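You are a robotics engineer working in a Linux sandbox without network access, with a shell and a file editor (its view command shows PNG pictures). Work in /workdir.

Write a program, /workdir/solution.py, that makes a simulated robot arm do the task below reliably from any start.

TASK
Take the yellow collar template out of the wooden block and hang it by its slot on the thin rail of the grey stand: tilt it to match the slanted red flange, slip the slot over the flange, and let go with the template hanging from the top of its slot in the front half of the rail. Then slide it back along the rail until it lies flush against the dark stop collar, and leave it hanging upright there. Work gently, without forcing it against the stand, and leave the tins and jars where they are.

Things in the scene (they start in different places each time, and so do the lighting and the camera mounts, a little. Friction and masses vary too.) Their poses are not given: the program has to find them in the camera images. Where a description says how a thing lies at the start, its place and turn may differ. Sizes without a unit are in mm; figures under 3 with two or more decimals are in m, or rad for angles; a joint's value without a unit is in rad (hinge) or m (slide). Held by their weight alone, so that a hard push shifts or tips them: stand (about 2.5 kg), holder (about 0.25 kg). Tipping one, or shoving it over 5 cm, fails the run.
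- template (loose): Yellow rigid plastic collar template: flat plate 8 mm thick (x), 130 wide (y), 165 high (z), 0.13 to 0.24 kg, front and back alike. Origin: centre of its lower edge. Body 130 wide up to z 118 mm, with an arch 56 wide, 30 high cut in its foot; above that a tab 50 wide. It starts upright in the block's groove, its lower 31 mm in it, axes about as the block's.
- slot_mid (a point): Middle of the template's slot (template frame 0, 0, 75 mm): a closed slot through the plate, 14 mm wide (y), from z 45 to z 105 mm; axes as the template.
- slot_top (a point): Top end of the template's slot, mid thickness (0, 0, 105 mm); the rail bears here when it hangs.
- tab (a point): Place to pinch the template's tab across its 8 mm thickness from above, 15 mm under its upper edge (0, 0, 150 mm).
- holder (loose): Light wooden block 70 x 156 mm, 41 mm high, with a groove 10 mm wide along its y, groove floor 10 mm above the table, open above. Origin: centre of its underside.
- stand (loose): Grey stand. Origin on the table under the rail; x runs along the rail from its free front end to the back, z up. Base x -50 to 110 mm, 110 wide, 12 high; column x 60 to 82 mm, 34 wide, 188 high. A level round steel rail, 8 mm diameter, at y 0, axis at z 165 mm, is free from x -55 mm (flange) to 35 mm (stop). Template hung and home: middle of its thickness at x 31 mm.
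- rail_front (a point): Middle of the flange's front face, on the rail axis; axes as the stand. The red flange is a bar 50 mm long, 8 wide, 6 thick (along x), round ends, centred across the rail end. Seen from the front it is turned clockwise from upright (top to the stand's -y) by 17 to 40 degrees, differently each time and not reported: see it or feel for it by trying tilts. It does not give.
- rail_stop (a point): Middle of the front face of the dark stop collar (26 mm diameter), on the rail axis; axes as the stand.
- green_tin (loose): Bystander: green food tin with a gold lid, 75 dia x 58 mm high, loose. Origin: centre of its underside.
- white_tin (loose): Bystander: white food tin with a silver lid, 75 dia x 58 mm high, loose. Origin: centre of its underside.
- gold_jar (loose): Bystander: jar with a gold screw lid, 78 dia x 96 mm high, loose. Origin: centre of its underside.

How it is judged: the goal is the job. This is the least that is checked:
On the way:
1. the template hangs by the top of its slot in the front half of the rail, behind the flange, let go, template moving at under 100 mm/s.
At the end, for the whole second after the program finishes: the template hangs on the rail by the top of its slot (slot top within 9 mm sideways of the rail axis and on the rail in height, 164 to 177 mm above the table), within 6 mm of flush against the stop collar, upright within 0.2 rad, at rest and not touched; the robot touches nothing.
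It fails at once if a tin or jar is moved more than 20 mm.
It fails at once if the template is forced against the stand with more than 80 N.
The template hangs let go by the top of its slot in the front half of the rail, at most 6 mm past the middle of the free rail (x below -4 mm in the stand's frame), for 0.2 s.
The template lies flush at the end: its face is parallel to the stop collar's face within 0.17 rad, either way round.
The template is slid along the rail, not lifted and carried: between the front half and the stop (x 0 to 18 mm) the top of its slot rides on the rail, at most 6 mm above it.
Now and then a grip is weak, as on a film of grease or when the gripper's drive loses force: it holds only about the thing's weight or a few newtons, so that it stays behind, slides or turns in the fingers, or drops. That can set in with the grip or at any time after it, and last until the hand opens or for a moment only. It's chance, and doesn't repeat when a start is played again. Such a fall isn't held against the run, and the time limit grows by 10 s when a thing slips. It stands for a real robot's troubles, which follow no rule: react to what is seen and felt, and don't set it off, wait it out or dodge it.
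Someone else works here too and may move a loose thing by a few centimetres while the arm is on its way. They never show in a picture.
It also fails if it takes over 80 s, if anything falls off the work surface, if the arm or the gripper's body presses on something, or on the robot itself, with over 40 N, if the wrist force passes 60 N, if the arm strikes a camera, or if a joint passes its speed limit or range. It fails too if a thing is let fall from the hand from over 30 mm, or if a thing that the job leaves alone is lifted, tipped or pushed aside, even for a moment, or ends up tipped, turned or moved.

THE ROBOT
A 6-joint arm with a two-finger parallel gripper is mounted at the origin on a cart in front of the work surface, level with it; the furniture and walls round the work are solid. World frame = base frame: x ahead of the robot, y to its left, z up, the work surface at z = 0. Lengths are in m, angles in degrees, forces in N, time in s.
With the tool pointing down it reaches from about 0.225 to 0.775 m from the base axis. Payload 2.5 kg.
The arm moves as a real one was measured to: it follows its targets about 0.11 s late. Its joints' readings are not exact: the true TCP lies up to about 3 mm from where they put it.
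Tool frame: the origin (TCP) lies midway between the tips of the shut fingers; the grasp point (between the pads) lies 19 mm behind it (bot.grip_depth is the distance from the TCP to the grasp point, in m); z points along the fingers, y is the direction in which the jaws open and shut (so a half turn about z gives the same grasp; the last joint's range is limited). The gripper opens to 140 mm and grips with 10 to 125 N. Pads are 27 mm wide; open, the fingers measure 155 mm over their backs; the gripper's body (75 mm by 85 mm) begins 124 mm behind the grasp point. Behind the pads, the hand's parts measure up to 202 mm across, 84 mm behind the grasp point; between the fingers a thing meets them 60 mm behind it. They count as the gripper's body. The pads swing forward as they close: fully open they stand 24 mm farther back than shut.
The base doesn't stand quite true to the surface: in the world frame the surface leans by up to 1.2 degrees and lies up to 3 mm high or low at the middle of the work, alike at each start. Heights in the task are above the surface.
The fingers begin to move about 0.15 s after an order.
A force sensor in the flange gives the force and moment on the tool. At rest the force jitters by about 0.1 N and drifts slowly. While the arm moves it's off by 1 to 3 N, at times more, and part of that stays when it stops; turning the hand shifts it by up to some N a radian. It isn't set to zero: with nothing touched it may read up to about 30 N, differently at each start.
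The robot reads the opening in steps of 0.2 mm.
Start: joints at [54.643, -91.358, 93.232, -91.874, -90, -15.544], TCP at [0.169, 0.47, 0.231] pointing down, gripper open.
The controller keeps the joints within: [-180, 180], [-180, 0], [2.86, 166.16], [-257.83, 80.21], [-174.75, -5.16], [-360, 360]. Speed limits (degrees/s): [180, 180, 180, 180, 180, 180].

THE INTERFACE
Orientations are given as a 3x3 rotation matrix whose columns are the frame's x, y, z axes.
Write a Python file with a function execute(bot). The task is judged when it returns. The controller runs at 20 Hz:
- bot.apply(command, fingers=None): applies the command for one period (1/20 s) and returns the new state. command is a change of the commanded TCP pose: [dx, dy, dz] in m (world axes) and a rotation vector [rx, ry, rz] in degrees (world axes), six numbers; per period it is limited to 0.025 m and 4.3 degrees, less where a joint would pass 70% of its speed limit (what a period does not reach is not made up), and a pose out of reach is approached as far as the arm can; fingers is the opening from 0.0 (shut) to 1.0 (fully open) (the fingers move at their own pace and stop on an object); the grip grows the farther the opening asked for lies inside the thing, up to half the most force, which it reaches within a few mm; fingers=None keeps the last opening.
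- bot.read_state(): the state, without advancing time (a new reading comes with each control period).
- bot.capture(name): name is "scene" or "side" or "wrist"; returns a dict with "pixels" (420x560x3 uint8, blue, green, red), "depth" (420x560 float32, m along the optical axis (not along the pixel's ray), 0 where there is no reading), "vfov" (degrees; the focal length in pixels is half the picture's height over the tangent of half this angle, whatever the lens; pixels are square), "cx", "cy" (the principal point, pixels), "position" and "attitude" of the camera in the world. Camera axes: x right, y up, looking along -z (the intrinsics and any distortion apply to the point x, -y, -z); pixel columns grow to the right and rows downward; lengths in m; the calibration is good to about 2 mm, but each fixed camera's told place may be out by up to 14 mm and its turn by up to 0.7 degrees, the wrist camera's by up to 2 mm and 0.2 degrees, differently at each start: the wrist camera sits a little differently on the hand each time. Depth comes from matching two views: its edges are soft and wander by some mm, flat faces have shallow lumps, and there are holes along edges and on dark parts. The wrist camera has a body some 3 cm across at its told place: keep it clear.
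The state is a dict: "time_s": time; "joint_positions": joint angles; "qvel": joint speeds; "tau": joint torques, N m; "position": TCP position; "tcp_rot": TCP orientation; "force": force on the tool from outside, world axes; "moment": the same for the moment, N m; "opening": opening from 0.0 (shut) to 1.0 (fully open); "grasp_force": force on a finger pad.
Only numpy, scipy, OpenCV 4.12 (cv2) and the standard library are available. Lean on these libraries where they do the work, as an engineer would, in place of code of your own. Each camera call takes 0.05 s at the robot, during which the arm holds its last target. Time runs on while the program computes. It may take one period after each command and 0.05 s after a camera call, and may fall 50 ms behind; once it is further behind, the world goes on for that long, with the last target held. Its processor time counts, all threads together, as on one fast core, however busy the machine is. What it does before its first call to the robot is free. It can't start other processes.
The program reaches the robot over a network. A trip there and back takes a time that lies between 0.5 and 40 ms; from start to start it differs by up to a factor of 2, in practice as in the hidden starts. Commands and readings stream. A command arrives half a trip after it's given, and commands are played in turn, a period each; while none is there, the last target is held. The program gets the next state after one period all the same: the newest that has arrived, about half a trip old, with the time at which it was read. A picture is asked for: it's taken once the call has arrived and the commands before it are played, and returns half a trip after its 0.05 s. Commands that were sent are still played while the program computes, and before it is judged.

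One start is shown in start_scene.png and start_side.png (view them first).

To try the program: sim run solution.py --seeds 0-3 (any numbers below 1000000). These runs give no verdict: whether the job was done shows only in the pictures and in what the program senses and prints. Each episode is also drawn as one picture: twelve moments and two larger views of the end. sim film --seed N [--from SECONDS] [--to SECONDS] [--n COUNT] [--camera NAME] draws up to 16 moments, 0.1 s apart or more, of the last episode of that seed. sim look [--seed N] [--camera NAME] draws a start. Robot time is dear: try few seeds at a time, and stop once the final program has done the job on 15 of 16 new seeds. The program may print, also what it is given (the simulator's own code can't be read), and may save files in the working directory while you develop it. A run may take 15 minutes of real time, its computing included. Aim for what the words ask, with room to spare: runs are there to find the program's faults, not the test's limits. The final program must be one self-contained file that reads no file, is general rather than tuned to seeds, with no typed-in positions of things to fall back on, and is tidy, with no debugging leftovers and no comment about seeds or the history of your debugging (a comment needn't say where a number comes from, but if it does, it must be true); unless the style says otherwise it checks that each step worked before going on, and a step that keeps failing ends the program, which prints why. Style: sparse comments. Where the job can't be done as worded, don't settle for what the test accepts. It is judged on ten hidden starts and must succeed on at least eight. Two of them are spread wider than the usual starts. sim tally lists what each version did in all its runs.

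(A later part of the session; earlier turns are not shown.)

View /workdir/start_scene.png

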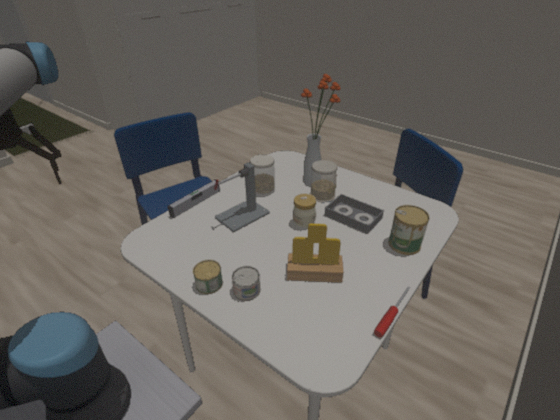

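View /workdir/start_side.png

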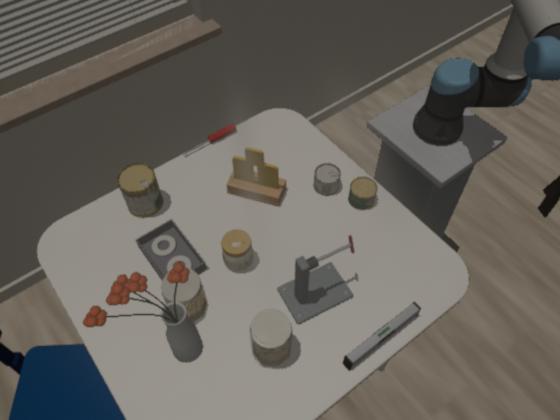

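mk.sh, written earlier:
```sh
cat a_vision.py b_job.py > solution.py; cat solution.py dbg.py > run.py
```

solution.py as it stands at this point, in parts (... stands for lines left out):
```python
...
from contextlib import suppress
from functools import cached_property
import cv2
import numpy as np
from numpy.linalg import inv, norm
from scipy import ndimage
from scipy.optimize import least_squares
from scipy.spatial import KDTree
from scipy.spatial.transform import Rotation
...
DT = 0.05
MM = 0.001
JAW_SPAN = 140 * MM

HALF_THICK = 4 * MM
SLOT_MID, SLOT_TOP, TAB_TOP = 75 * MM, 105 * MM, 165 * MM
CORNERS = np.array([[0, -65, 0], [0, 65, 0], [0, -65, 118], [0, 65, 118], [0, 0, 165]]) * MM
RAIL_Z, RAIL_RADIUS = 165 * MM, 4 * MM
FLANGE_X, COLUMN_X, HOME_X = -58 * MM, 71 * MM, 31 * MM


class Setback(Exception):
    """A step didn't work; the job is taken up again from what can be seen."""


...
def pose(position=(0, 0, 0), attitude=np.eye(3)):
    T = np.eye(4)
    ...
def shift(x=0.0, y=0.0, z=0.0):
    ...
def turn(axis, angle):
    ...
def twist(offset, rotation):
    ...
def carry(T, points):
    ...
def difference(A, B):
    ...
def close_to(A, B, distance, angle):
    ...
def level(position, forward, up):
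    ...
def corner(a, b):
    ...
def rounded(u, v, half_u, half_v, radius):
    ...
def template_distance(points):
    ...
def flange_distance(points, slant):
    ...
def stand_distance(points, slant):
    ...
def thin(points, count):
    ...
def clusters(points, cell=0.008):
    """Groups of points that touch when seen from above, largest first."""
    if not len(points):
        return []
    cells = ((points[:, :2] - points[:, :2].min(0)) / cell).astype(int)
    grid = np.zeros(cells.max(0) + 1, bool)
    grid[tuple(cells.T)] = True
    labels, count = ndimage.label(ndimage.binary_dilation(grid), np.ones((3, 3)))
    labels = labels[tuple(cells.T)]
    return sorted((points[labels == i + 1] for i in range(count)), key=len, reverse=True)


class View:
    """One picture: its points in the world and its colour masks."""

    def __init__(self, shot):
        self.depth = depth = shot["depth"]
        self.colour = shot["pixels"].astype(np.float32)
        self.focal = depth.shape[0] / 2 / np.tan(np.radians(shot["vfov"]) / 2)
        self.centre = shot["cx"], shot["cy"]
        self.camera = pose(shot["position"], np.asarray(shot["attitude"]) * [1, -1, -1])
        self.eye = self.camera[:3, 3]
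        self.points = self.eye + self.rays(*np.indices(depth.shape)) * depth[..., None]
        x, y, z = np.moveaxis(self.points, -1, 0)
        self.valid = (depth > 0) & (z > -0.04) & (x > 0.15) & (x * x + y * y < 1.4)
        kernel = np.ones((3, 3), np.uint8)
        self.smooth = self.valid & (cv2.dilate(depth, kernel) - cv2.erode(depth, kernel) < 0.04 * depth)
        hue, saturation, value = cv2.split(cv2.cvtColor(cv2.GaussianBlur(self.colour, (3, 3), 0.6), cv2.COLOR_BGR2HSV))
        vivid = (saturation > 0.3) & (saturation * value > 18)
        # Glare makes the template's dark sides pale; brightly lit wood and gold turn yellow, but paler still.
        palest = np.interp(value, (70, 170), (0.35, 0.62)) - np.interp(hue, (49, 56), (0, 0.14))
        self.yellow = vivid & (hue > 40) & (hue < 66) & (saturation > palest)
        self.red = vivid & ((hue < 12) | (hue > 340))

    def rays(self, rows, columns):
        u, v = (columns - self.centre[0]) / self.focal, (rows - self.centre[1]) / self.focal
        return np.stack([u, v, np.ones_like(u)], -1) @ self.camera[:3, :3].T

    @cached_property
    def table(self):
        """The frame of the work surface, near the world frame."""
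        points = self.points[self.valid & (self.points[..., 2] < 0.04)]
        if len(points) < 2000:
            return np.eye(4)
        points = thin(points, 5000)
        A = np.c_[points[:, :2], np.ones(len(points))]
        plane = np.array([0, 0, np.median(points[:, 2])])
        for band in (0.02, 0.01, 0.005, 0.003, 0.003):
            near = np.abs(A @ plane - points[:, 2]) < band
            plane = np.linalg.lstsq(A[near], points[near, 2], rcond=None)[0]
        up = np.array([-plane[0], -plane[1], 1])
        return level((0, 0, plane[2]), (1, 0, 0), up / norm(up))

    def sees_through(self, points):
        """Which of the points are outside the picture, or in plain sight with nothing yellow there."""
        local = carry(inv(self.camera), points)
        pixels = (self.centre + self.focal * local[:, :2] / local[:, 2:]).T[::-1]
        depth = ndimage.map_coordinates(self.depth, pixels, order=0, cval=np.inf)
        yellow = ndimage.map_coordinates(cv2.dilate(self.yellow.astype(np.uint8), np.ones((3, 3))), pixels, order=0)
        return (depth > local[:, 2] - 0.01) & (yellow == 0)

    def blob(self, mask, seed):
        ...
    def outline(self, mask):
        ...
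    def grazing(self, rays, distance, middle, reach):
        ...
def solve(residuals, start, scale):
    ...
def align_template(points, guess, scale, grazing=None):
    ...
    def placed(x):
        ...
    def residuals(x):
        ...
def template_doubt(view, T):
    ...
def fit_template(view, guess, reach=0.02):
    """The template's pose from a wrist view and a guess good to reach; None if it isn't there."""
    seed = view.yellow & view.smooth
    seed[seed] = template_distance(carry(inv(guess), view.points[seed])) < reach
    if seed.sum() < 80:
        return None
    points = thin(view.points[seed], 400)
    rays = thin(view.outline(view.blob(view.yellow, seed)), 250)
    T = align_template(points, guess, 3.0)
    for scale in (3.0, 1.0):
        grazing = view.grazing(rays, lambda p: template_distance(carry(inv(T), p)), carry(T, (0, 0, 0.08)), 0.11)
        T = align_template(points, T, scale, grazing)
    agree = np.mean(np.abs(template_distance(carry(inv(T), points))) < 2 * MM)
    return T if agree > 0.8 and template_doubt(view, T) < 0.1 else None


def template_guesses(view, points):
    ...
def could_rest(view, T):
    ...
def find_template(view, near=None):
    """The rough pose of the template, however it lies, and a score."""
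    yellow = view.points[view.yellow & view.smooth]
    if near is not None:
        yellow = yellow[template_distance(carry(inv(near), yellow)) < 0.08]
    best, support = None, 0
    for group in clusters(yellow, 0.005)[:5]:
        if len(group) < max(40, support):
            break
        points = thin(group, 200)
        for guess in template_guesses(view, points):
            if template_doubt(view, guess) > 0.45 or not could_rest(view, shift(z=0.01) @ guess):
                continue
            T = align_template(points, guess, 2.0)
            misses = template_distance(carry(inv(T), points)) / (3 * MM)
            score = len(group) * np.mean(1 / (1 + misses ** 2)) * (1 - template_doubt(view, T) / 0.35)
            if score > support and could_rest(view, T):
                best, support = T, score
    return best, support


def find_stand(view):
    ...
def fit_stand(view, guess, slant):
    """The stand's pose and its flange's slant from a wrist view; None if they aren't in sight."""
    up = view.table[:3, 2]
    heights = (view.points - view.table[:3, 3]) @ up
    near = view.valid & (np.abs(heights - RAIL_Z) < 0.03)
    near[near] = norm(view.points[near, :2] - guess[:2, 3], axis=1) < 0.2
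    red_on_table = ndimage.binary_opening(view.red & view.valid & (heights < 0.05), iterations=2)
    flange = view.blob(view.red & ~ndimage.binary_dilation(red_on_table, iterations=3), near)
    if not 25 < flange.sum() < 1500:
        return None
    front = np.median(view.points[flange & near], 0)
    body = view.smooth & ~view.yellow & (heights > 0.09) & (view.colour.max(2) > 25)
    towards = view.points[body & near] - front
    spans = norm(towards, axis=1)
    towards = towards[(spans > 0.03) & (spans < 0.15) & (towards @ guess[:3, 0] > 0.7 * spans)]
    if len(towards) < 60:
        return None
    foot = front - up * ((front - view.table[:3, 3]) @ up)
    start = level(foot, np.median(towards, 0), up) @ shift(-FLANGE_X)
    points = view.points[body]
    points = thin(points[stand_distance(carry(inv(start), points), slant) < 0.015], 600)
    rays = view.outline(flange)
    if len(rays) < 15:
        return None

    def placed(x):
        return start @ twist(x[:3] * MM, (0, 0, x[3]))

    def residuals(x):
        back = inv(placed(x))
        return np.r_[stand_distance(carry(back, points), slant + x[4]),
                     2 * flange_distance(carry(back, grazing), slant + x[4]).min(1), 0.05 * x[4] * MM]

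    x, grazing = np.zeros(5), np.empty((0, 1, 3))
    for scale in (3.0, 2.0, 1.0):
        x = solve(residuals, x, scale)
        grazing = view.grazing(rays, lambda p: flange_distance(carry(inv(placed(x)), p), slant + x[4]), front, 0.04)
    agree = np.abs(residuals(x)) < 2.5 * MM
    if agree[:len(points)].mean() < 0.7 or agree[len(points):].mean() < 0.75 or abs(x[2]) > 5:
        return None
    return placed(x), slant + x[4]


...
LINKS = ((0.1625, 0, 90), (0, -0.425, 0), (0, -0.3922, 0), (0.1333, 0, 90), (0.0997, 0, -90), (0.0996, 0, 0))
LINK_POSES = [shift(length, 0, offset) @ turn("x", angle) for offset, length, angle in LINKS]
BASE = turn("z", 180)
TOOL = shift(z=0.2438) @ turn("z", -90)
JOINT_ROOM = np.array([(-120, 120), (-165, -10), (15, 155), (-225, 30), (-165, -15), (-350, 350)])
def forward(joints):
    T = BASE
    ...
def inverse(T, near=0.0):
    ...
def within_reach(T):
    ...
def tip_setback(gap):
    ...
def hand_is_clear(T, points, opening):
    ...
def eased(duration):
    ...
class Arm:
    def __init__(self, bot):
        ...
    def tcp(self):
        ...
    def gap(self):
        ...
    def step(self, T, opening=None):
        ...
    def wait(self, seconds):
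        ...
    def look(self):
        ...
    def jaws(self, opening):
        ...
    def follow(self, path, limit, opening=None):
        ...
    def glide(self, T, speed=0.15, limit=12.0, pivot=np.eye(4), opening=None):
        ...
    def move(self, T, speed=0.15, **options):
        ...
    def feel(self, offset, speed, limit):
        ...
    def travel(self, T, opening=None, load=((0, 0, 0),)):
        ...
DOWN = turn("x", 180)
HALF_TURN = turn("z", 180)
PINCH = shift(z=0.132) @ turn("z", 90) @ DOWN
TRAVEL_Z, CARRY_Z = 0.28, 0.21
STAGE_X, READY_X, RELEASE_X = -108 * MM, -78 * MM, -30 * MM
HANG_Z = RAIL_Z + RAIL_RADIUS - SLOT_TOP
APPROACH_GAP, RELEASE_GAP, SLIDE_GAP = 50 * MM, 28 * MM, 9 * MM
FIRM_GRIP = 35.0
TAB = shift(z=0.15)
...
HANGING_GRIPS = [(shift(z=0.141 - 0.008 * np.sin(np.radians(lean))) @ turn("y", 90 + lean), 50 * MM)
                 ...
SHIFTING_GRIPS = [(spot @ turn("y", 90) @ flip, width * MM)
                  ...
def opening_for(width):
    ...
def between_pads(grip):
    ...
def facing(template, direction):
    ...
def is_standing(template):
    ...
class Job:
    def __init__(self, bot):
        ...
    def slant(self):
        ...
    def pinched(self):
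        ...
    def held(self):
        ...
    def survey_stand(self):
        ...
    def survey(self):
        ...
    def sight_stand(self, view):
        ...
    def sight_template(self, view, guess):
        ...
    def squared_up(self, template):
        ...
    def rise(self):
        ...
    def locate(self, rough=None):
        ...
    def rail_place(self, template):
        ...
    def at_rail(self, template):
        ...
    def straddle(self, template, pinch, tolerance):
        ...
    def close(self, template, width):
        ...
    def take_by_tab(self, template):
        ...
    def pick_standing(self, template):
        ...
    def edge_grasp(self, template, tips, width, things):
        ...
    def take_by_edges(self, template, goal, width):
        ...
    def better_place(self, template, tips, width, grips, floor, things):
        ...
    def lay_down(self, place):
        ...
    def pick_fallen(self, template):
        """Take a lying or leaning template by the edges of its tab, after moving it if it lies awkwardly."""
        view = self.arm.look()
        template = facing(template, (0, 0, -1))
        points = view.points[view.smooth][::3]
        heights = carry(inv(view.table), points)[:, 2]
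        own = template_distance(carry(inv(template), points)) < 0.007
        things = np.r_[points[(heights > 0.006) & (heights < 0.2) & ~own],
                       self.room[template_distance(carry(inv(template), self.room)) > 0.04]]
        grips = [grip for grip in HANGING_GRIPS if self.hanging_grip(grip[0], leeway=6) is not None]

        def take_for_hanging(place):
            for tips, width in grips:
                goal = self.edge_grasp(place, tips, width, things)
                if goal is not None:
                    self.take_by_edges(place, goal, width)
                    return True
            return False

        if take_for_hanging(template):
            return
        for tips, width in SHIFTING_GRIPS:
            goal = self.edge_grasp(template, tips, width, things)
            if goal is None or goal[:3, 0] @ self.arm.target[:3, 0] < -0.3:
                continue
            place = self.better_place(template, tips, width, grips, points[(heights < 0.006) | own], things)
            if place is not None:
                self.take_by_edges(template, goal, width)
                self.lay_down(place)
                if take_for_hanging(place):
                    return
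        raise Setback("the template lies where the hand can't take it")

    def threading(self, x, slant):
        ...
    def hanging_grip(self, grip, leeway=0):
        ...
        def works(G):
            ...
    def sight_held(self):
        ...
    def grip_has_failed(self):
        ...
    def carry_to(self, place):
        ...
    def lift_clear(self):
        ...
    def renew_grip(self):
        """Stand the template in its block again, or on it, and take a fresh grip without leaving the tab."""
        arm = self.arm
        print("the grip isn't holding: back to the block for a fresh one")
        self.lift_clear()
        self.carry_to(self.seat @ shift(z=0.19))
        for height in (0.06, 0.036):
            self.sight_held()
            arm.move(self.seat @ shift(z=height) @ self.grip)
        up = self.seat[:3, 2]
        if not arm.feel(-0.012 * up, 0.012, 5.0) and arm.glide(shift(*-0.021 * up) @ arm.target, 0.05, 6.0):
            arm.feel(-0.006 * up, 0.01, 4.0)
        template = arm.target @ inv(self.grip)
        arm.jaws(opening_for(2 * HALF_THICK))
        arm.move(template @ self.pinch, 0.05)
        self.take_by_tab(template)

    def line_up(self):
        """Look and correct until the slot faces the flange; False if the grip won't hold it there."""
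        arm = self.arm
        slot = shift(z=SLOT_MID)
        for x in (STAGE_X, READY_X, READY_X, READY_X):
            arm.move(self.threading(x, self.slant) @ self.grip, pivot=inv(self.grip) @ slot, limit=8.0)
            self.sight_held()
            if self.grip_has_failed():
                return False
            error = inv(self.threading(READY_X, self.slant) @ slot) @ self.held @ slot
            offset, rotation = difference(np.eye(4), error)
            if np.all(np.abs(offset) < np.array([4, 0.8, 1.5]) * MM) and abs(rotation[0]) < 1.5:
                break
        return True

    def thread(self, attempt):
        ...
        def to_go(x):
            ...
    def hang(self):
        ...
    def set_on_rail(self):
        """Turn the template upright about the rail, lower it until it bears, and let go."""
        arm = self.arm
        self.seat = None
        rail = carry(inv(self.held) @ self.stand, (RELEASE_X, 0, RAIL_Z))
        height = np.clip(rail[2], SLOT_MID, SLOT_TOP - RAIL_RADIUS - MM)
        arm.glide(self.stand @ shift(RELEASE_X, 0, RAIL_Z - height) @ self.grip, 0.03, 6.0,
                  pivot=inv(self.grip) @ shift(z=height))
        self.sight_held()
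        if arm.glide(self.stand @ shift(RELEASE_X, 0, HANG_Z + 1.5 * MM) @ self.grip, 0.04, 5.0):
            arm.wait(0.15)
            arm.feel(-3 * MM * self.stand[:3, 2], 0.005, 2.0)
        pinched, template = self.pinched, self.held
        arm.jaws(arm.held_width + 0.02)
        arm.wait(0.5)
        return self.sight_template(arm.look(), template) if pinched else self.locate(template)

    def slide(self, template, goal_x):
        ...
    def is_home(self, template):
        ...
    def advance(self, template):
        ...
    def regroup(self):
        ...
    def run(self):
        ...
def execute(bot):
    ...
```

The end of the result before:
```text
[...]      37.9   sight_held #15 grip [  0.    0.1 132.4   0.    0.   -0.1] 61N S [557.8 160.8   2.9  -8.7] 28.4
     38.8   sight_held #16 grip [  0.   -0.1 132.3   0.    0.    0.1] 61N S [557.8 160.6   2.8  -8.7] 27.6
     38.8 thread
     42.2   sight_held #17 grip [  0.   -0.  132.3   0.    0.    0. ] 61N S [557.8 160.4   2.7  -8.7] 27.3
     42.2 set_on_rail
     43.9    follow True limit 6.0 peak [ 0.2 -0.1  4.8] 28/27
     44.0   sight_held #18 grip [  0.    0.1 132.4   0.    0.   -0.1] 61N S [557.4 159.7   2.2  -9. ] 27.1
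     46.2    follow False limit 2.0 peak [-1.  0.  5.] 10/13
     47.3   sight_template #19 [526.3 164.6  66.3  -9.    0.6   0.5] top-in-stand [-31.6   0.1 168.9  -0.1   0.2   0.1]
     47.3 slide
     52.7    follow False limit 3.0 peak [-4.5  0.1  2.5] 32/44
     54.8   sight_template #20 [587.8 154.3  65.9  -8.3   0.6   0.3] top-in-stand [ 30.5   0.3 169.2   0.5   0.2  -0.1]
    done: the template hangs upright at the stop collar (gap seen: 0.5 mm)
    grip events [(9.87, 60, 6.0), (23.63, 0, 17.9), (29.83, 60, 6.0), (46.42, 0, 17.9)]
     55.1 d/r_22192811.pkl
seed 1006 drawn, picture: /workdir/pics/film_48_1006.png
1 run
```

```bash
cd /workdir; cat > t13.py <<'E'
import solution as A
from solution import *
import pickle
np.set_printoptions(suppress=True,precision=1,linewidth=170)
def show(T): return None if T is None else np.r_[T[:3,3]*1e3,Rotation.from_matrix(T[:3,:3]).as_euler('ZYX',degrees=True)]
L=pickle.load(open('d/r_22177117.pkl','rb')); g=shift(.415,.2654,.0164)@turn('z',23.7); o=[]
for i in (2,3,7,12):
    view=View(L['shots'][i][1]); seed=view.yellow&view.smooth
    seed[seed]=template_distance(carry(inv(g),view.points[seed]))<.02
    P=view.points[seed]; d=template_distance(carry(inv(g),P)); print(i,seed.sum(),np.mean(abs(d)<.002),template_doubt(view,g),show(fit_template(view,g)))
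    im=view.colour.astype('u1'); m=im//2; m[view.yellow]=(0,0,255); m[seed]=(0,255,255)
    o.append(cv2.resize(np.hstack([im[120:310,230:340],m[120:310,230:340]]),None,fx=2.2,fy=2.2,interpolation=0))
    print(np.percentile(cv2.cvtColor(view.colour,cv2.COLOR_BGR2HSV)[seed][P[:,2]<.06],[10,50,90],axis=0).T*[[1],[100],[1]] if (P[:,2]<.06).any() else '')
cv2.imwrite('m.png',np.hstack(o))
E
python3 t13.py
```

View /workdir/m.png

```text
2 608 0.7976973684210527 0.0 None
[[ 39.4  41.4  44. ]
 [ 49.3  53.5  59.1]
 [ 65.   75.  128.3]]
3 1261 0.5519429024583664 0.0 None
[[40.  41.5 43.8]
 [48.2 51.3 54.8]
 [74.  81.  87. ]]
7 605 0.8148760330578513 0.0 None
[[ 39.4  41.4  44.5]
 [ 48.5  52.9  57.5]
 [ 65.   70.  123.1]]
12 1235 0.5392712550607287 0.0 None
[[39.6 41.5 44. ]
 [47.7 51.2 55.1]
 [73.  81.  87. ]]
```

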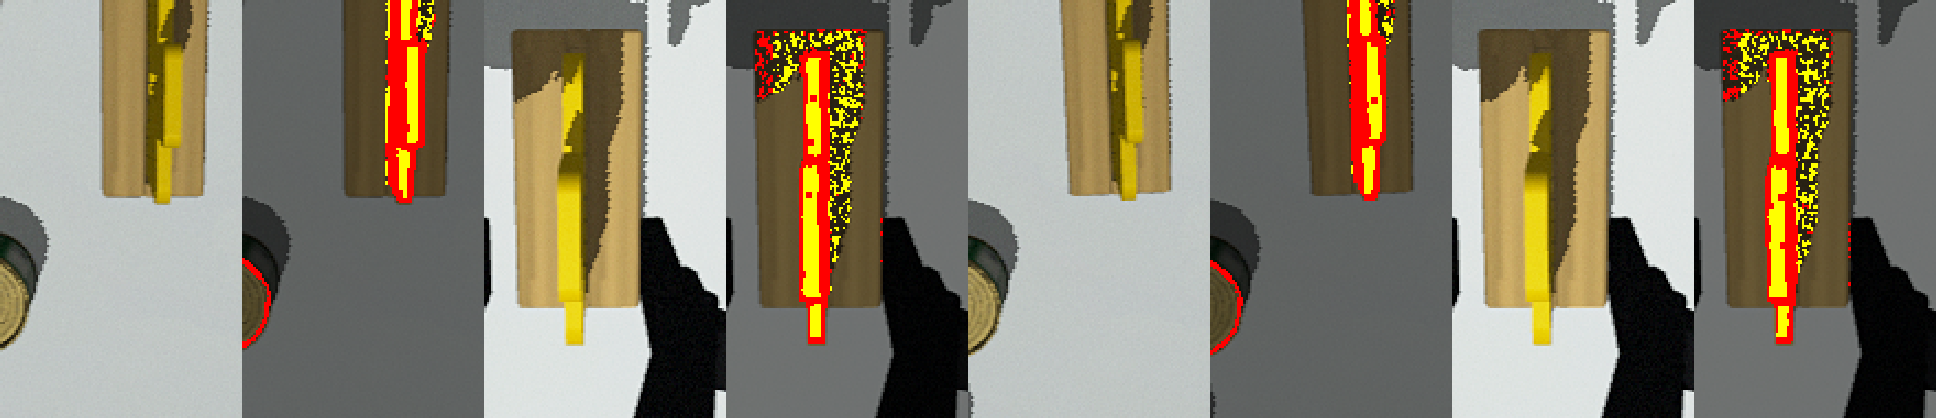

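```bash
cd /workdir; cat > t14.py <<'E'
from solution import *
import pickle,glob
from multiprocessing import Pool
np.set_printoptions(suppress=True,precision=2,linewidth=170)
def go(f):
    L=pickle.load(open(f,'rb'))
    if len(L['shots'])<4: return None
    v=View(L['shots'][3][1]) 
    if L['shots'][3][0]!='wrist': v=View(L['shots'][2][1])
    h=carry(inv(v.table),v.points)[...,2]
    top=v.smooth&v.yellow&(h>.12)&(h<.18)
    if top.sum()<50: return None
    p=np.median(v.points[top],0); r=norm(v.points[...,:2]-p[:2],axis=-1)
    wood=ndimage.binary_erosion(v.smooth&(r<.07)&(abs(h-.041)<.003),iterations=2)
    tm=ndimage.binary_erosion(v.valid&(r<.07)&(h>.11)&(h<.18)&(v.colour.max(2)>45),iterations=2)
    tb=v.colour[v.smooth&(abs(h)<.003)&(v.colour.max(2)<245)]; w=np.median(tb/tb.mean(1,keepdims=True),0)
    out=f'{f[4:-4]:9} {(p[:2]*100).round()} w{w}'
    for g in (1,w):
        hsv=cv2.cvtColor(cv2.GaussianBlur((v.colour/g).astype('f4'),(3,3),.6),cv2.COLOR_BGR2HSV); wd=wood&(hsv[...,2]<170)
        out+=f' | wood {np.percentile(hsv[wd][:,0],[50,95]).round() if wd.any() else None} tmpl {np.percentile(hsv[tm][:,0],[5,50]).round()}'
    return out
for o in Pool(4).map(go,sorted(glob.glob('d/r_*'))):
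    if o: print(o)
E
OMP_NUM_THREADS=1 python3 t14.py | sort -k2,3 | awk '!s[$2$3]++'
```

```text
217584    [ 45. -12.] w[0.99 1.01 1.  ] | wood [35. 37.] tmpl [47. 49.] | wood [34. 36.] tmpl [47. 48.]
217968    [ 46. -13.] w[0.99 1.01 1.  ] | wood [35. 37.] tmpl [47. 48.] | wood [34. 36.] tmpl [46. 48.]
217687    [ 54. -21.] w[nan nan nan] | wood [33. 35.] tmpl [47. 50.] | wood None tmpl [nan nan]
217417    [ 59. -17.] w[0.96 1.01 1.02] | wood [34. 35.] tmpl [45. 47.] | wood [33. 35.] tmpl [46. 48.]
217677    [46. 28.] w[0.99 1.01 1.  ] | wood [35. 36.] tmpl [50. 52.] | wood [34. 35.] tmpl [49. 51.]
217692    [51. 19.] w[1.   1.01 0.99] | wood [34. 36.] tmpl [48. 61.] | wood [33. 34.] tmpl [47. 60.]
217970    [52. 17.] w[1.   1.01 0.99] | wood [34. 39.] tmpl [48. 52.] | wood [32. 37.] tmpl [47. 51.]
217390    [55. 10.] w[1.01 1.01 0.98] | wood [31. 33.] tmpl [51. 53.] | wood [29. 31.] tmpl [49. 51.]
217686    [66. 21.] w[1.02 1.   0.98] | wood [33. 35.] tmpl [44. 50.] | wood [31. 33.] tmpl [42. 48.]
21929628  [ 55. -12.] w[1.01 1.01 0.99] | wood [31. 33.] tmpl [44. 47.] | wood [30. 31.] tmpl [42. 46.]
21944245  [ 58. -14.] w[1.01 1.   0.99] | wood [34. 35.] tmpl [51. 52.] | wood [33. 35.] tmpl [50. 51.]
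22192811  [ 63. -19.] w[nan nan nan] | wood [33. 35.] tmpl [47. 49.] | wood None tmpl [nan nan]
21944709  [ 66. -12.] w[0.99 1.01 1.  ] | wood [34. 36.] tmpl [43. 45.] | wood [34. 35.] tmpl [43. 44.]
22177117  [41. 28.] w[1.   1.01 0.99] | wood [40. 42.] tmpl [49. 54.] | wood [38. 40.] tmpl [48. 53.]
21930245  [45. 21.] w[1.02 1.   0.98] | wood [31. 32.] tmpl [47. 49.] | wood [30. 31.] tmpl [46. 48.]
21944446  [52. -9.] w[1.   1.01 0.99] | wood [35. 37.] tmpl [45. 47.] | wood [34. 36.] tmpl [44. 46.]
21929954  [52. 12.] w[0.97 1.02 1.02] | wood [34. 35.] tmpl [51. 52.] | wood [33. 34.] tmpl [50. 52.]
21943801  [52. 15.] w[0.99 1.01 1.  ] | wood [32. 32.] tmpl [51. 53.] | wood [32. 32.] tmpl [51. 53.]
21887048  [65. 20.] w[1.02 1.   0.98] | wood [33. 34.] tmpl [47. 49.] | wood [32. 33.] tmpl [45. 47.]
21813081  [66. 20.] w[1.02 1.   0.98] | wood [33. 34.] tmpl [47. 49.] | wood [32. 33.] tmpl [45. 47.]
/workdir/t14.py:16: RuntimeWarning: invalid value encountered in divide
  tb=v.colour[v.smooth&(abs(h)<.003)&(v.colour.max(2)<245)]; w=np.median(tb/tb.mean(1,keepdims=True),0)
/workdir/t14.py:16: RuntimeWarning: invalid value encountered in divide
  tb=v.colour[v.smooth&(abs(h)<.003)&(v.colour.max(2)<245)]; w=np.median(tb/tb.mean(1,keepdims=True),0)
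/workdir/t14.py:16: RuntimeWarning: invalid value encountered in divide
  tb=v.colour[v.smooth&(abs(h)<.003)&(v.colour.max(2)<245)]; w=np.median(tb/tb.mean(1,keepdims=True),0)
/workdir/t14.py:16: RuntimeWarning: invalid value encountered in divide
  tb=v.colour[v.smooth&(abs(h)<.003)&(v.colour.max(2)<245)]; w=np.median(tb/tb.mean(1,keepdims=True),0)
```

```bash
cd /workdir; cp solution.py old.py; python3 - <<'E'
def edit(f,pairs):
    s=open(f).read()
    for a,b in pairs:
        assert s.count(a)==1,a
        s=s.replace(a,b)
    open(f,'w').write(s)
edit('a_vision.py',[
("FLANGE_X, COLUMN_X, HOME_X =","BLOCK_TOP = 41 * MM\nFLANGE_X, COLUMN_X, HOME_X ="),
("        self.yellow = vivid & (hue > 40)","        self.hue = hue\n        self.yellow = vivid & (hue > 38)"),
('''    def sees_through''','''    @cached_property
    def heights(self):
        return (self.points - self.table[:3, 3]) @ self.table[:3, 2]

    @cached_property
    def plate(self):
        """Pixels with good depth that may be the template. The block's top, which can look yellow, is left out."""
        return self.yellow & self.smooth & (np.abs(self.heights - BLOCK_TOP) > 6 * MM)

    def sees_through'''),
("    seed = view.yellow & view.smooth\n","    seed = view.plate.copy()\n"),
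('''    rays = thin(view.outline(view.blob(view.yellow, seed)), 250)
''','''    own_colour = view.yellow & (view.hue > np.percentile(view.hue[seed], 20) - 5)
    rays = thin(view.outline(view.blob(own_colour, seed)), 250)
'''),
('''    yellow = view.points[view.yellow & view.smooth]
    if near is not None:
        yellow = yellow[template_distance(carry(inv(near), yellow)) < 0.08]
    best, support = None, 0
    for group in clusters(yellow, 0.005)[:5]:
        if len(group) < max(40, support):
            break
''','''    mask = view.plate.copy()
    if near is not None:
        mask[mask] = template_distance(carry(inv(near), view.points[mask])) < 0.08
    above_block = clusters(view.points[mask & (view.heights > BLOCK_TOP)], 0.005)
    best, support = None, 0
    for group in above_block[:5] + clusters(view.points[mask], 0.005)[:4]:
        if len(group) < max(40, 1.3 * support):
            continue
'''),
('''    up = view.table[:3, 2]
    heights = (view.points - view.table[:3, 3]) @ up
''','''    up, heights = view.table[:3, 2], view.heights
'''),
])
edit('b_job.py',[
('''            self.sight_held()
            if self.at_rail(self.held) and to_go(-0.049) < 0:
''','''            if self.sight_held() and self.at_rail(self.held) and to_go(-0.049) < 0:
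'''),
('''        pinched, template = self.pinched, self.held
''','''        pinched, template = self.pinched, self.held
        if self.rail_place(template) is None:
            raise Setback("the top of the slot won't come down on the rail")
'''),
('''        points = view.points[view.smooth][::3]
        heights = carry(inv(view.table), points)[:, 2]
''','''        points, heights = view.points[view.smooth][::3], view.heights[view.smooth][::3]
'''),
])
E
sh mk.sh; cat > t15.py <<'E'
import old,solution as new,pickle,glob,numpy as np,time
from solution import *
from multiprocessing import Pool
def mid(T): return carry(T,(0,0,.1))
def go(f):
    sh=pickle.load(open(f,'rb'))['shots']; v=View(sh[2][1]); T=find_template(v)[0]; T=None if T is None else fit_template(v,T)
    if T is None: return f+' no reference'
    out=f'{f[4:-4]:9} {(mid(T)[:2]*100).round()} rough'
    for M in(old,new):
        t0=time.process_time(); r=[M.find_template(M.View(sh[i][1])) for i in(0,1)]; b=max(r,key=lambda x:x[1])
        out+=f' {np.linalg.norm(mid(b[0])-mid(T))*1e3:3.0f}mm({r[0][1]:4.0f},{r[1][1]:4.0f};{time.process_time()-t0:.1f}s)'
    bad=[0,0];n=0;worst=0
    for k,(nm,c,s,S,G) in enumerate(sh):
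        if nm!='wrist': continue
        if G is None: g=T
        elif s['grasp_force']>20: g=pose(s['position'],s['tcp_rot'])@inv(G)
        else: continue
        r=[M.fit_template(M.View(c),g) for M in(old,new)]; n+=1
        for i in(0,1): bad[i]+=r[i] is None
        if r[0] is not None and r[1] is not None: worst=max(worst,norm(mid(r[0])-mid(r[1]))*1e3)
    return out+f' fits {n} none old/new {bad} maxdiff {worst:.1f}'
for o in Pool(4).map(go,sorted(glob.glob('d/r_*'))): print(o)
E
OMP_NUM_THREADS=1 python3 t15.py
```

```text
217390    [54.  9.] rough  16mm( 427, 380;0.7s)  14mm( 388, 335;0.7s) fits 9 none old/new [0, 0] maxdiff 0.6
217417    [ 60. -18.] rough   7mm( 643, 978;0.6s)   8mm( 594, 887;0.9s) fits 11 none old/new [0, 0] maxdiff 1.2
217584    [ 46. -14.] rough   9mm( 561,1054;0.6s)   6mm( 534, 989;0.8s) fits 9 none old/new [0, 0] maxdiff 0.2
217586    [ 58. -25.] rough   4mm(  21, 782;0.8s)   8mm(  27, 690;1.1s) fits 9 none old/new [0, 0] maxdiff 0.6
217677    [46. 27.] rough  25mm( 773, 479;0.6s)  32mm( 746, 433;0.8s) fits 13 none old/new [1, 1] maxdiff 1.7
217686    [65. 19.] rough  15mm( 152,  78;0.6s)  16mm( 163,  62;0.7s) fits 15 none old/new [4, 4] maxdiff 1.8
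217687    [ 53. -22.] rough   8mm( 111, 472;0.6s)   6mm( 112, 433;0.7s) fits 9 none old/new [0, 0] maxdiff 0.7
217692    [52. 16.] rough  15mm( 779, 611;0.7s)  15mm( 737, 564;0.6s) fits 9 none old/new [1, 3] maxdiff 4.9
217968    [ 46. -14.] rough   9mm( 561,1054;0.6s)   6mm( 534, 989;0.9s) fits 9 none old/new [0, 0] maxdiff 0.4
217970    [52. 16.] rough  16mm( 779, 611;0.7s)  16mm( 737, 564;0.6s) fits 9 none old/new [0, 0] maxdiff 0.3
217974    [ 58. -25.] rough   4mm(  21, 782;0.7s)   8mm(  27, 690;1.1s) fits 9 none old/new [0, 0] maxdiff 0.5
21813081  [65. 19.] rough  15mm( 152,  78;0.6s)  15mm( 163,  62;0.7s) fits 4 none old/new [0, 0] maxdiff 3.4
21824167  [ 58. -25.] rough   4mm(  21, 782;0.8s)   8mm(  27, 690;1.1s) fits 10 none old/new [0, 0] maxdiff 2.0
21837590  [52. 16.] rough  16mm( 779, 611;0.6s)  16mm( 737, 564;0.6s) fits 5 none old/new [0, 0] maxdiff 0.2
21887048  [65. 19.] rough  13mm( 113,  80;0.6s)  17mm( 133,  74;1.0s) fits 9 none old/new [0, 0] maxdiff 0.2
21888345  [ 46. -14.] rough  12mm( 603,1013;0.8s)   8mm( 559, 906;1.0s) fits 9 none old/new [0, 0] maxdiff 0.7
21910807  [52. 16.] rough  16mm( 766, 616;0.6s)  20mm( 695, 553;0.5s) fits 10 none old/new [0, 0] maxdiff 0.6
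21929628  [ 55. -13.] rough  12mm( 580, 975;0.7s)  12mm( 579, 890;0.7s) fits 8 none old/new [0, 0] maxdiff 0.2
21929954  [52. 11.] rough  21mm( 597, 578;0.7s)  19mm( 556, 516;0.6s) fits 8 none old/new [0, 0] maxdiff 0.3
21930245  [45. 19.] rough  20mm( 650, 501;0.7s)  18mm( 627, 460;0.7s) fits 8 none old/new [0, 0] maxdiff 4.0
21930370  [ 53. -22.] rough   9mm( 100, 470;0.6s)   9mm( 101, 434;0.6s) fits 8 none old/new [0, 0] maxdiff 0.2
21943801  [51. 14.] rough  21mm(   0,  61;0.7s)  52mm(   5,  58;1.5s) fits 8 none old/new [0, 0] maxdiff 1.5
21944245  [ 58. -15.] rough   8mm( 168, 652;0.6s)  10mm( 153, 579;0.6s) fits 8 none old/new [0, 0] maxdiff 1.2
21944446  [ 52. -10.] rough   5mm( 516, 827;0.7s)   5mm( 530, 749;0.6s) fits 8 none old/new [0, 0] maxdiff 0.3
21944709  [ 67. -13.] rough  16mm( 699, 847;0.5s)  18mm( 654, 757;0.8s) fits 8 none old/new [0, 0] maxdiff 0.2
21971974  [ 58. -15.] rough   8mm( 168, 652;0.6s)  10mm( 153, 579;0.7s) fits 8 none old/new [1, 1] maxdiff 1.6
21993585  [45. 19.] rough  20mm( 650, 501;0.6s)  18mm( 627, 460;0.6s) fits 11 none old/new [0, 0] maxdiff 3.9
22005385  [52. 11.] rough  21mm( 597, 578;0.6s)  19mm( 556, 516;0.6s) fits 7 none old/new [0, 0] maxdiff 0.1
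22005756  [51. 14.] rough  21mm(   0,  61;0.7s)  52mm(   5,  58;1.5s) fits 6 none old/new [0, 0] maxdiff 0.1
22039635  [52. 11.] rough  21mm( 597, 578;0.7s)  19mm( 556, 516;0.6s) fits 10 none old/new [0, 0] maxdiff 2.2
22041662  [51. 14.] rough  21mm(   0,  61;0.8s)  52mm(   5,  58;1.5s) fits 10 none old/new [1, 1] maxdiff 0.1
22102720  [52. 11.] rough  21mm( 597, 578;0.7s)  19mm( 556, 516;0.6s) fits 10 none old/new [0, 0] maxdiff 0.2
d/r_22119800.pkl no reference
22177117  [42. 26.] rough  16mm( 875, 670;0.7s)  18mm( 745, 615;1.3s) fits 13 none old/new [8, 0] maxdiff 4.4
22192811  [ 62. -21.] rough  14mm(  57, 677;0.6s)  13mm(  64, 616;0.8s) fits 13 none old/new [0, 0] maxdiff 0.6
```

```bash
cd /workdir; cat > t16.py <<'E'
import old
from solution import *
import pickle
o=[]
for f in('217692',):
    sh=pickle.load(open(f'd/r_{f}.pkl','rb'))['shots']; v=View(sh[2][1]); g=fit_template(v,find_template(v)[0])
    for k,(nm,c,*_) in enumerate(sh):
        if nm!='wrist': continue
        view=View(c)
        if fit_template(view,g) is None:
            seed=view.plate.copy(); seed[seed]=template_distance(carry(inv(g),view.points[seed]))<.02
            d=template_distance(carry(inv(g),view.points[seed])); print(k,seed.sum(),np.mean(abs(d)<.002),template_doubt(view,g),old.fit_template(old.View(c),g) is None,np.percentile(view.hue[seed],[20,50]))
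            im=view.colour.astype('u1'); m=im//2; m[view.yellow]=(0,0,255); m[seed]=(0,255,255); o.append(np.vstack([im,m]))
cv2.imwrite('m.png',np.hstack(o))
E
python3 t16.py
```

View /workdir/m.png

```text
6 4706 0.4929876753081173 0.07476635514018691 False [46.96894455 47.81394005]
14 4306 0.5020901068276823 0.037383177570093455 False [47.04439926 47.87379456]
17 4267 0.4773845793297399 0.056074766355140186 True [46.99515152 47.79192352]
```

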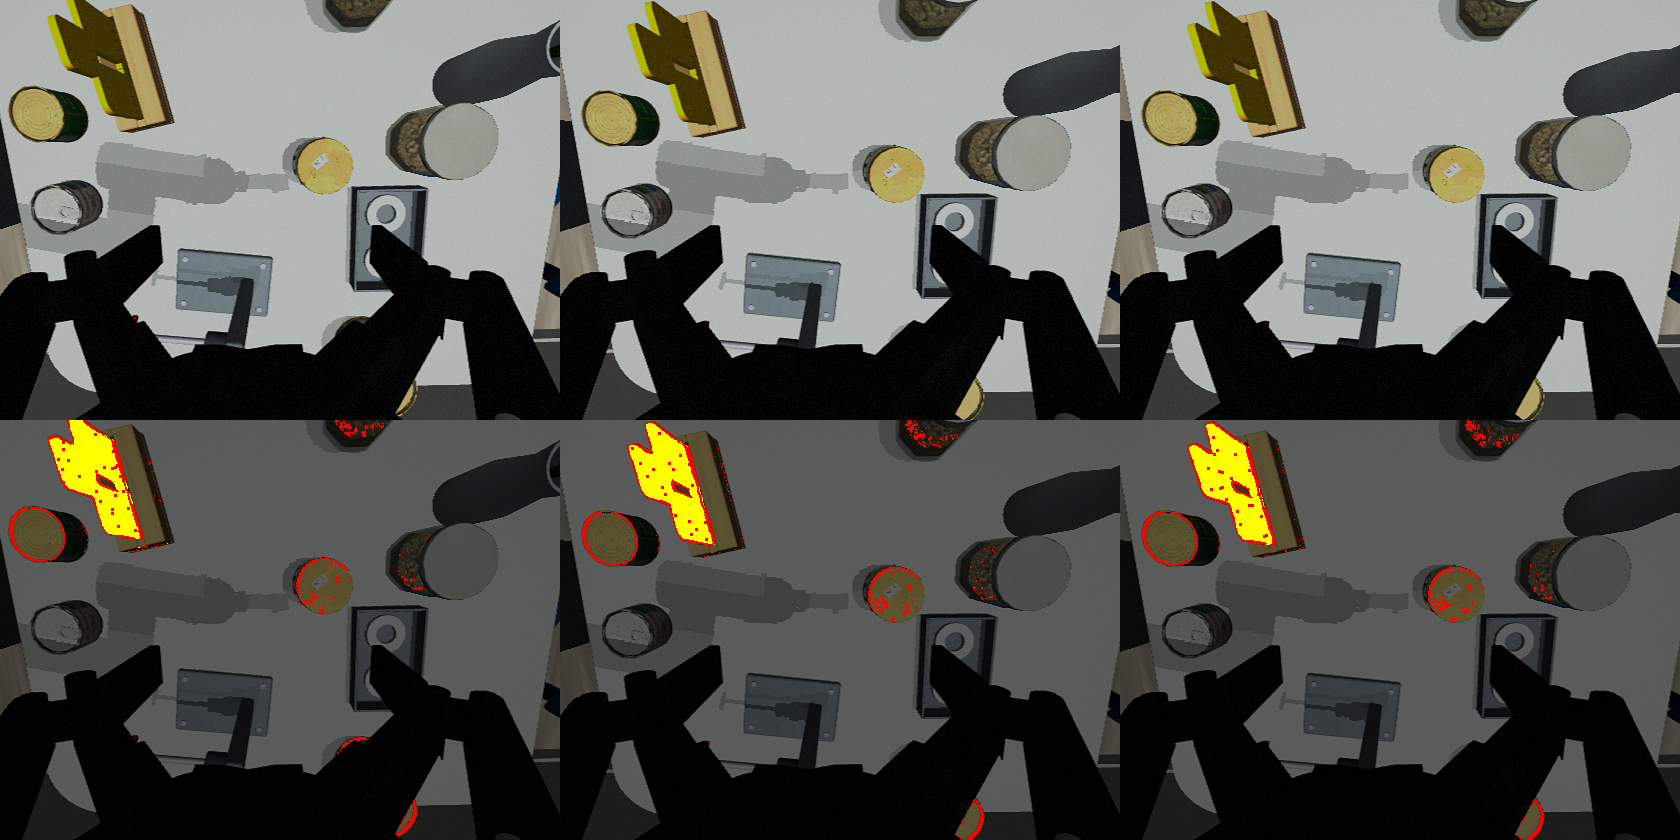

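```bash
cd /workdir; python3 - <<'E'
s=open('a_vision.py').read()
a="    agree = np.mean(np.abs(template_distance(carry(inv(T), points))) < 2 * MM)\n"
assert a in s
s=s.replace(a,"    noise = np.maximum(2 * MM, 0.006 * norm(points - view.eye, axis=1))\n    agree = np.mean(np.abs(template_distance(carry(inv(T), points))) < noise)\n")
open('a_vision.py','w').write(s)
E
sh mk.sh; awk 'length>120{print FNR}' solution.py; md5sum solution.py; sim run solution.py --seeds 1004; sim run solution.py --seeds 1006
```

```text
83c8f3ba29c6637a505839f4b5154685  solution.py
seed 1004: ran (32.79 s, 0.47 s of it while the program computed)
  peaks (forces smoothed over 0.04 s; joint_speed as a share of its limit): {'wrist_N': 6.18, 'joint_speed': 0.37}; upsets: ['stand was moved 32 mm at 14.7 s']
  printed:
    done: the template hangs upright at the stop collar (gap seen: 0.6 mm)
seed 1004 drawn, picture: /workdir/pics/film_49_1004.png
1 run
seed 1006: ran (45.6 s, 0.61 s of it while the program computed)
  peaks (forces smoothed over 0.04 s; joint_speed as a share of its limit): {'wrist_N': 5.65, 'joint_speed': 0.18}; upsets: ['stand was moved 27 mm at 20.4 s']
  printed:
    the grip is weak: opening and closing again
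    the slot didn't pass the flange: backing off
    done: the template hangs upright at the stop collar (gap seen: 0.6 mm)
seed 1006 drawn, picture: /workdir/pics/film_50_1006.png
1 run
```

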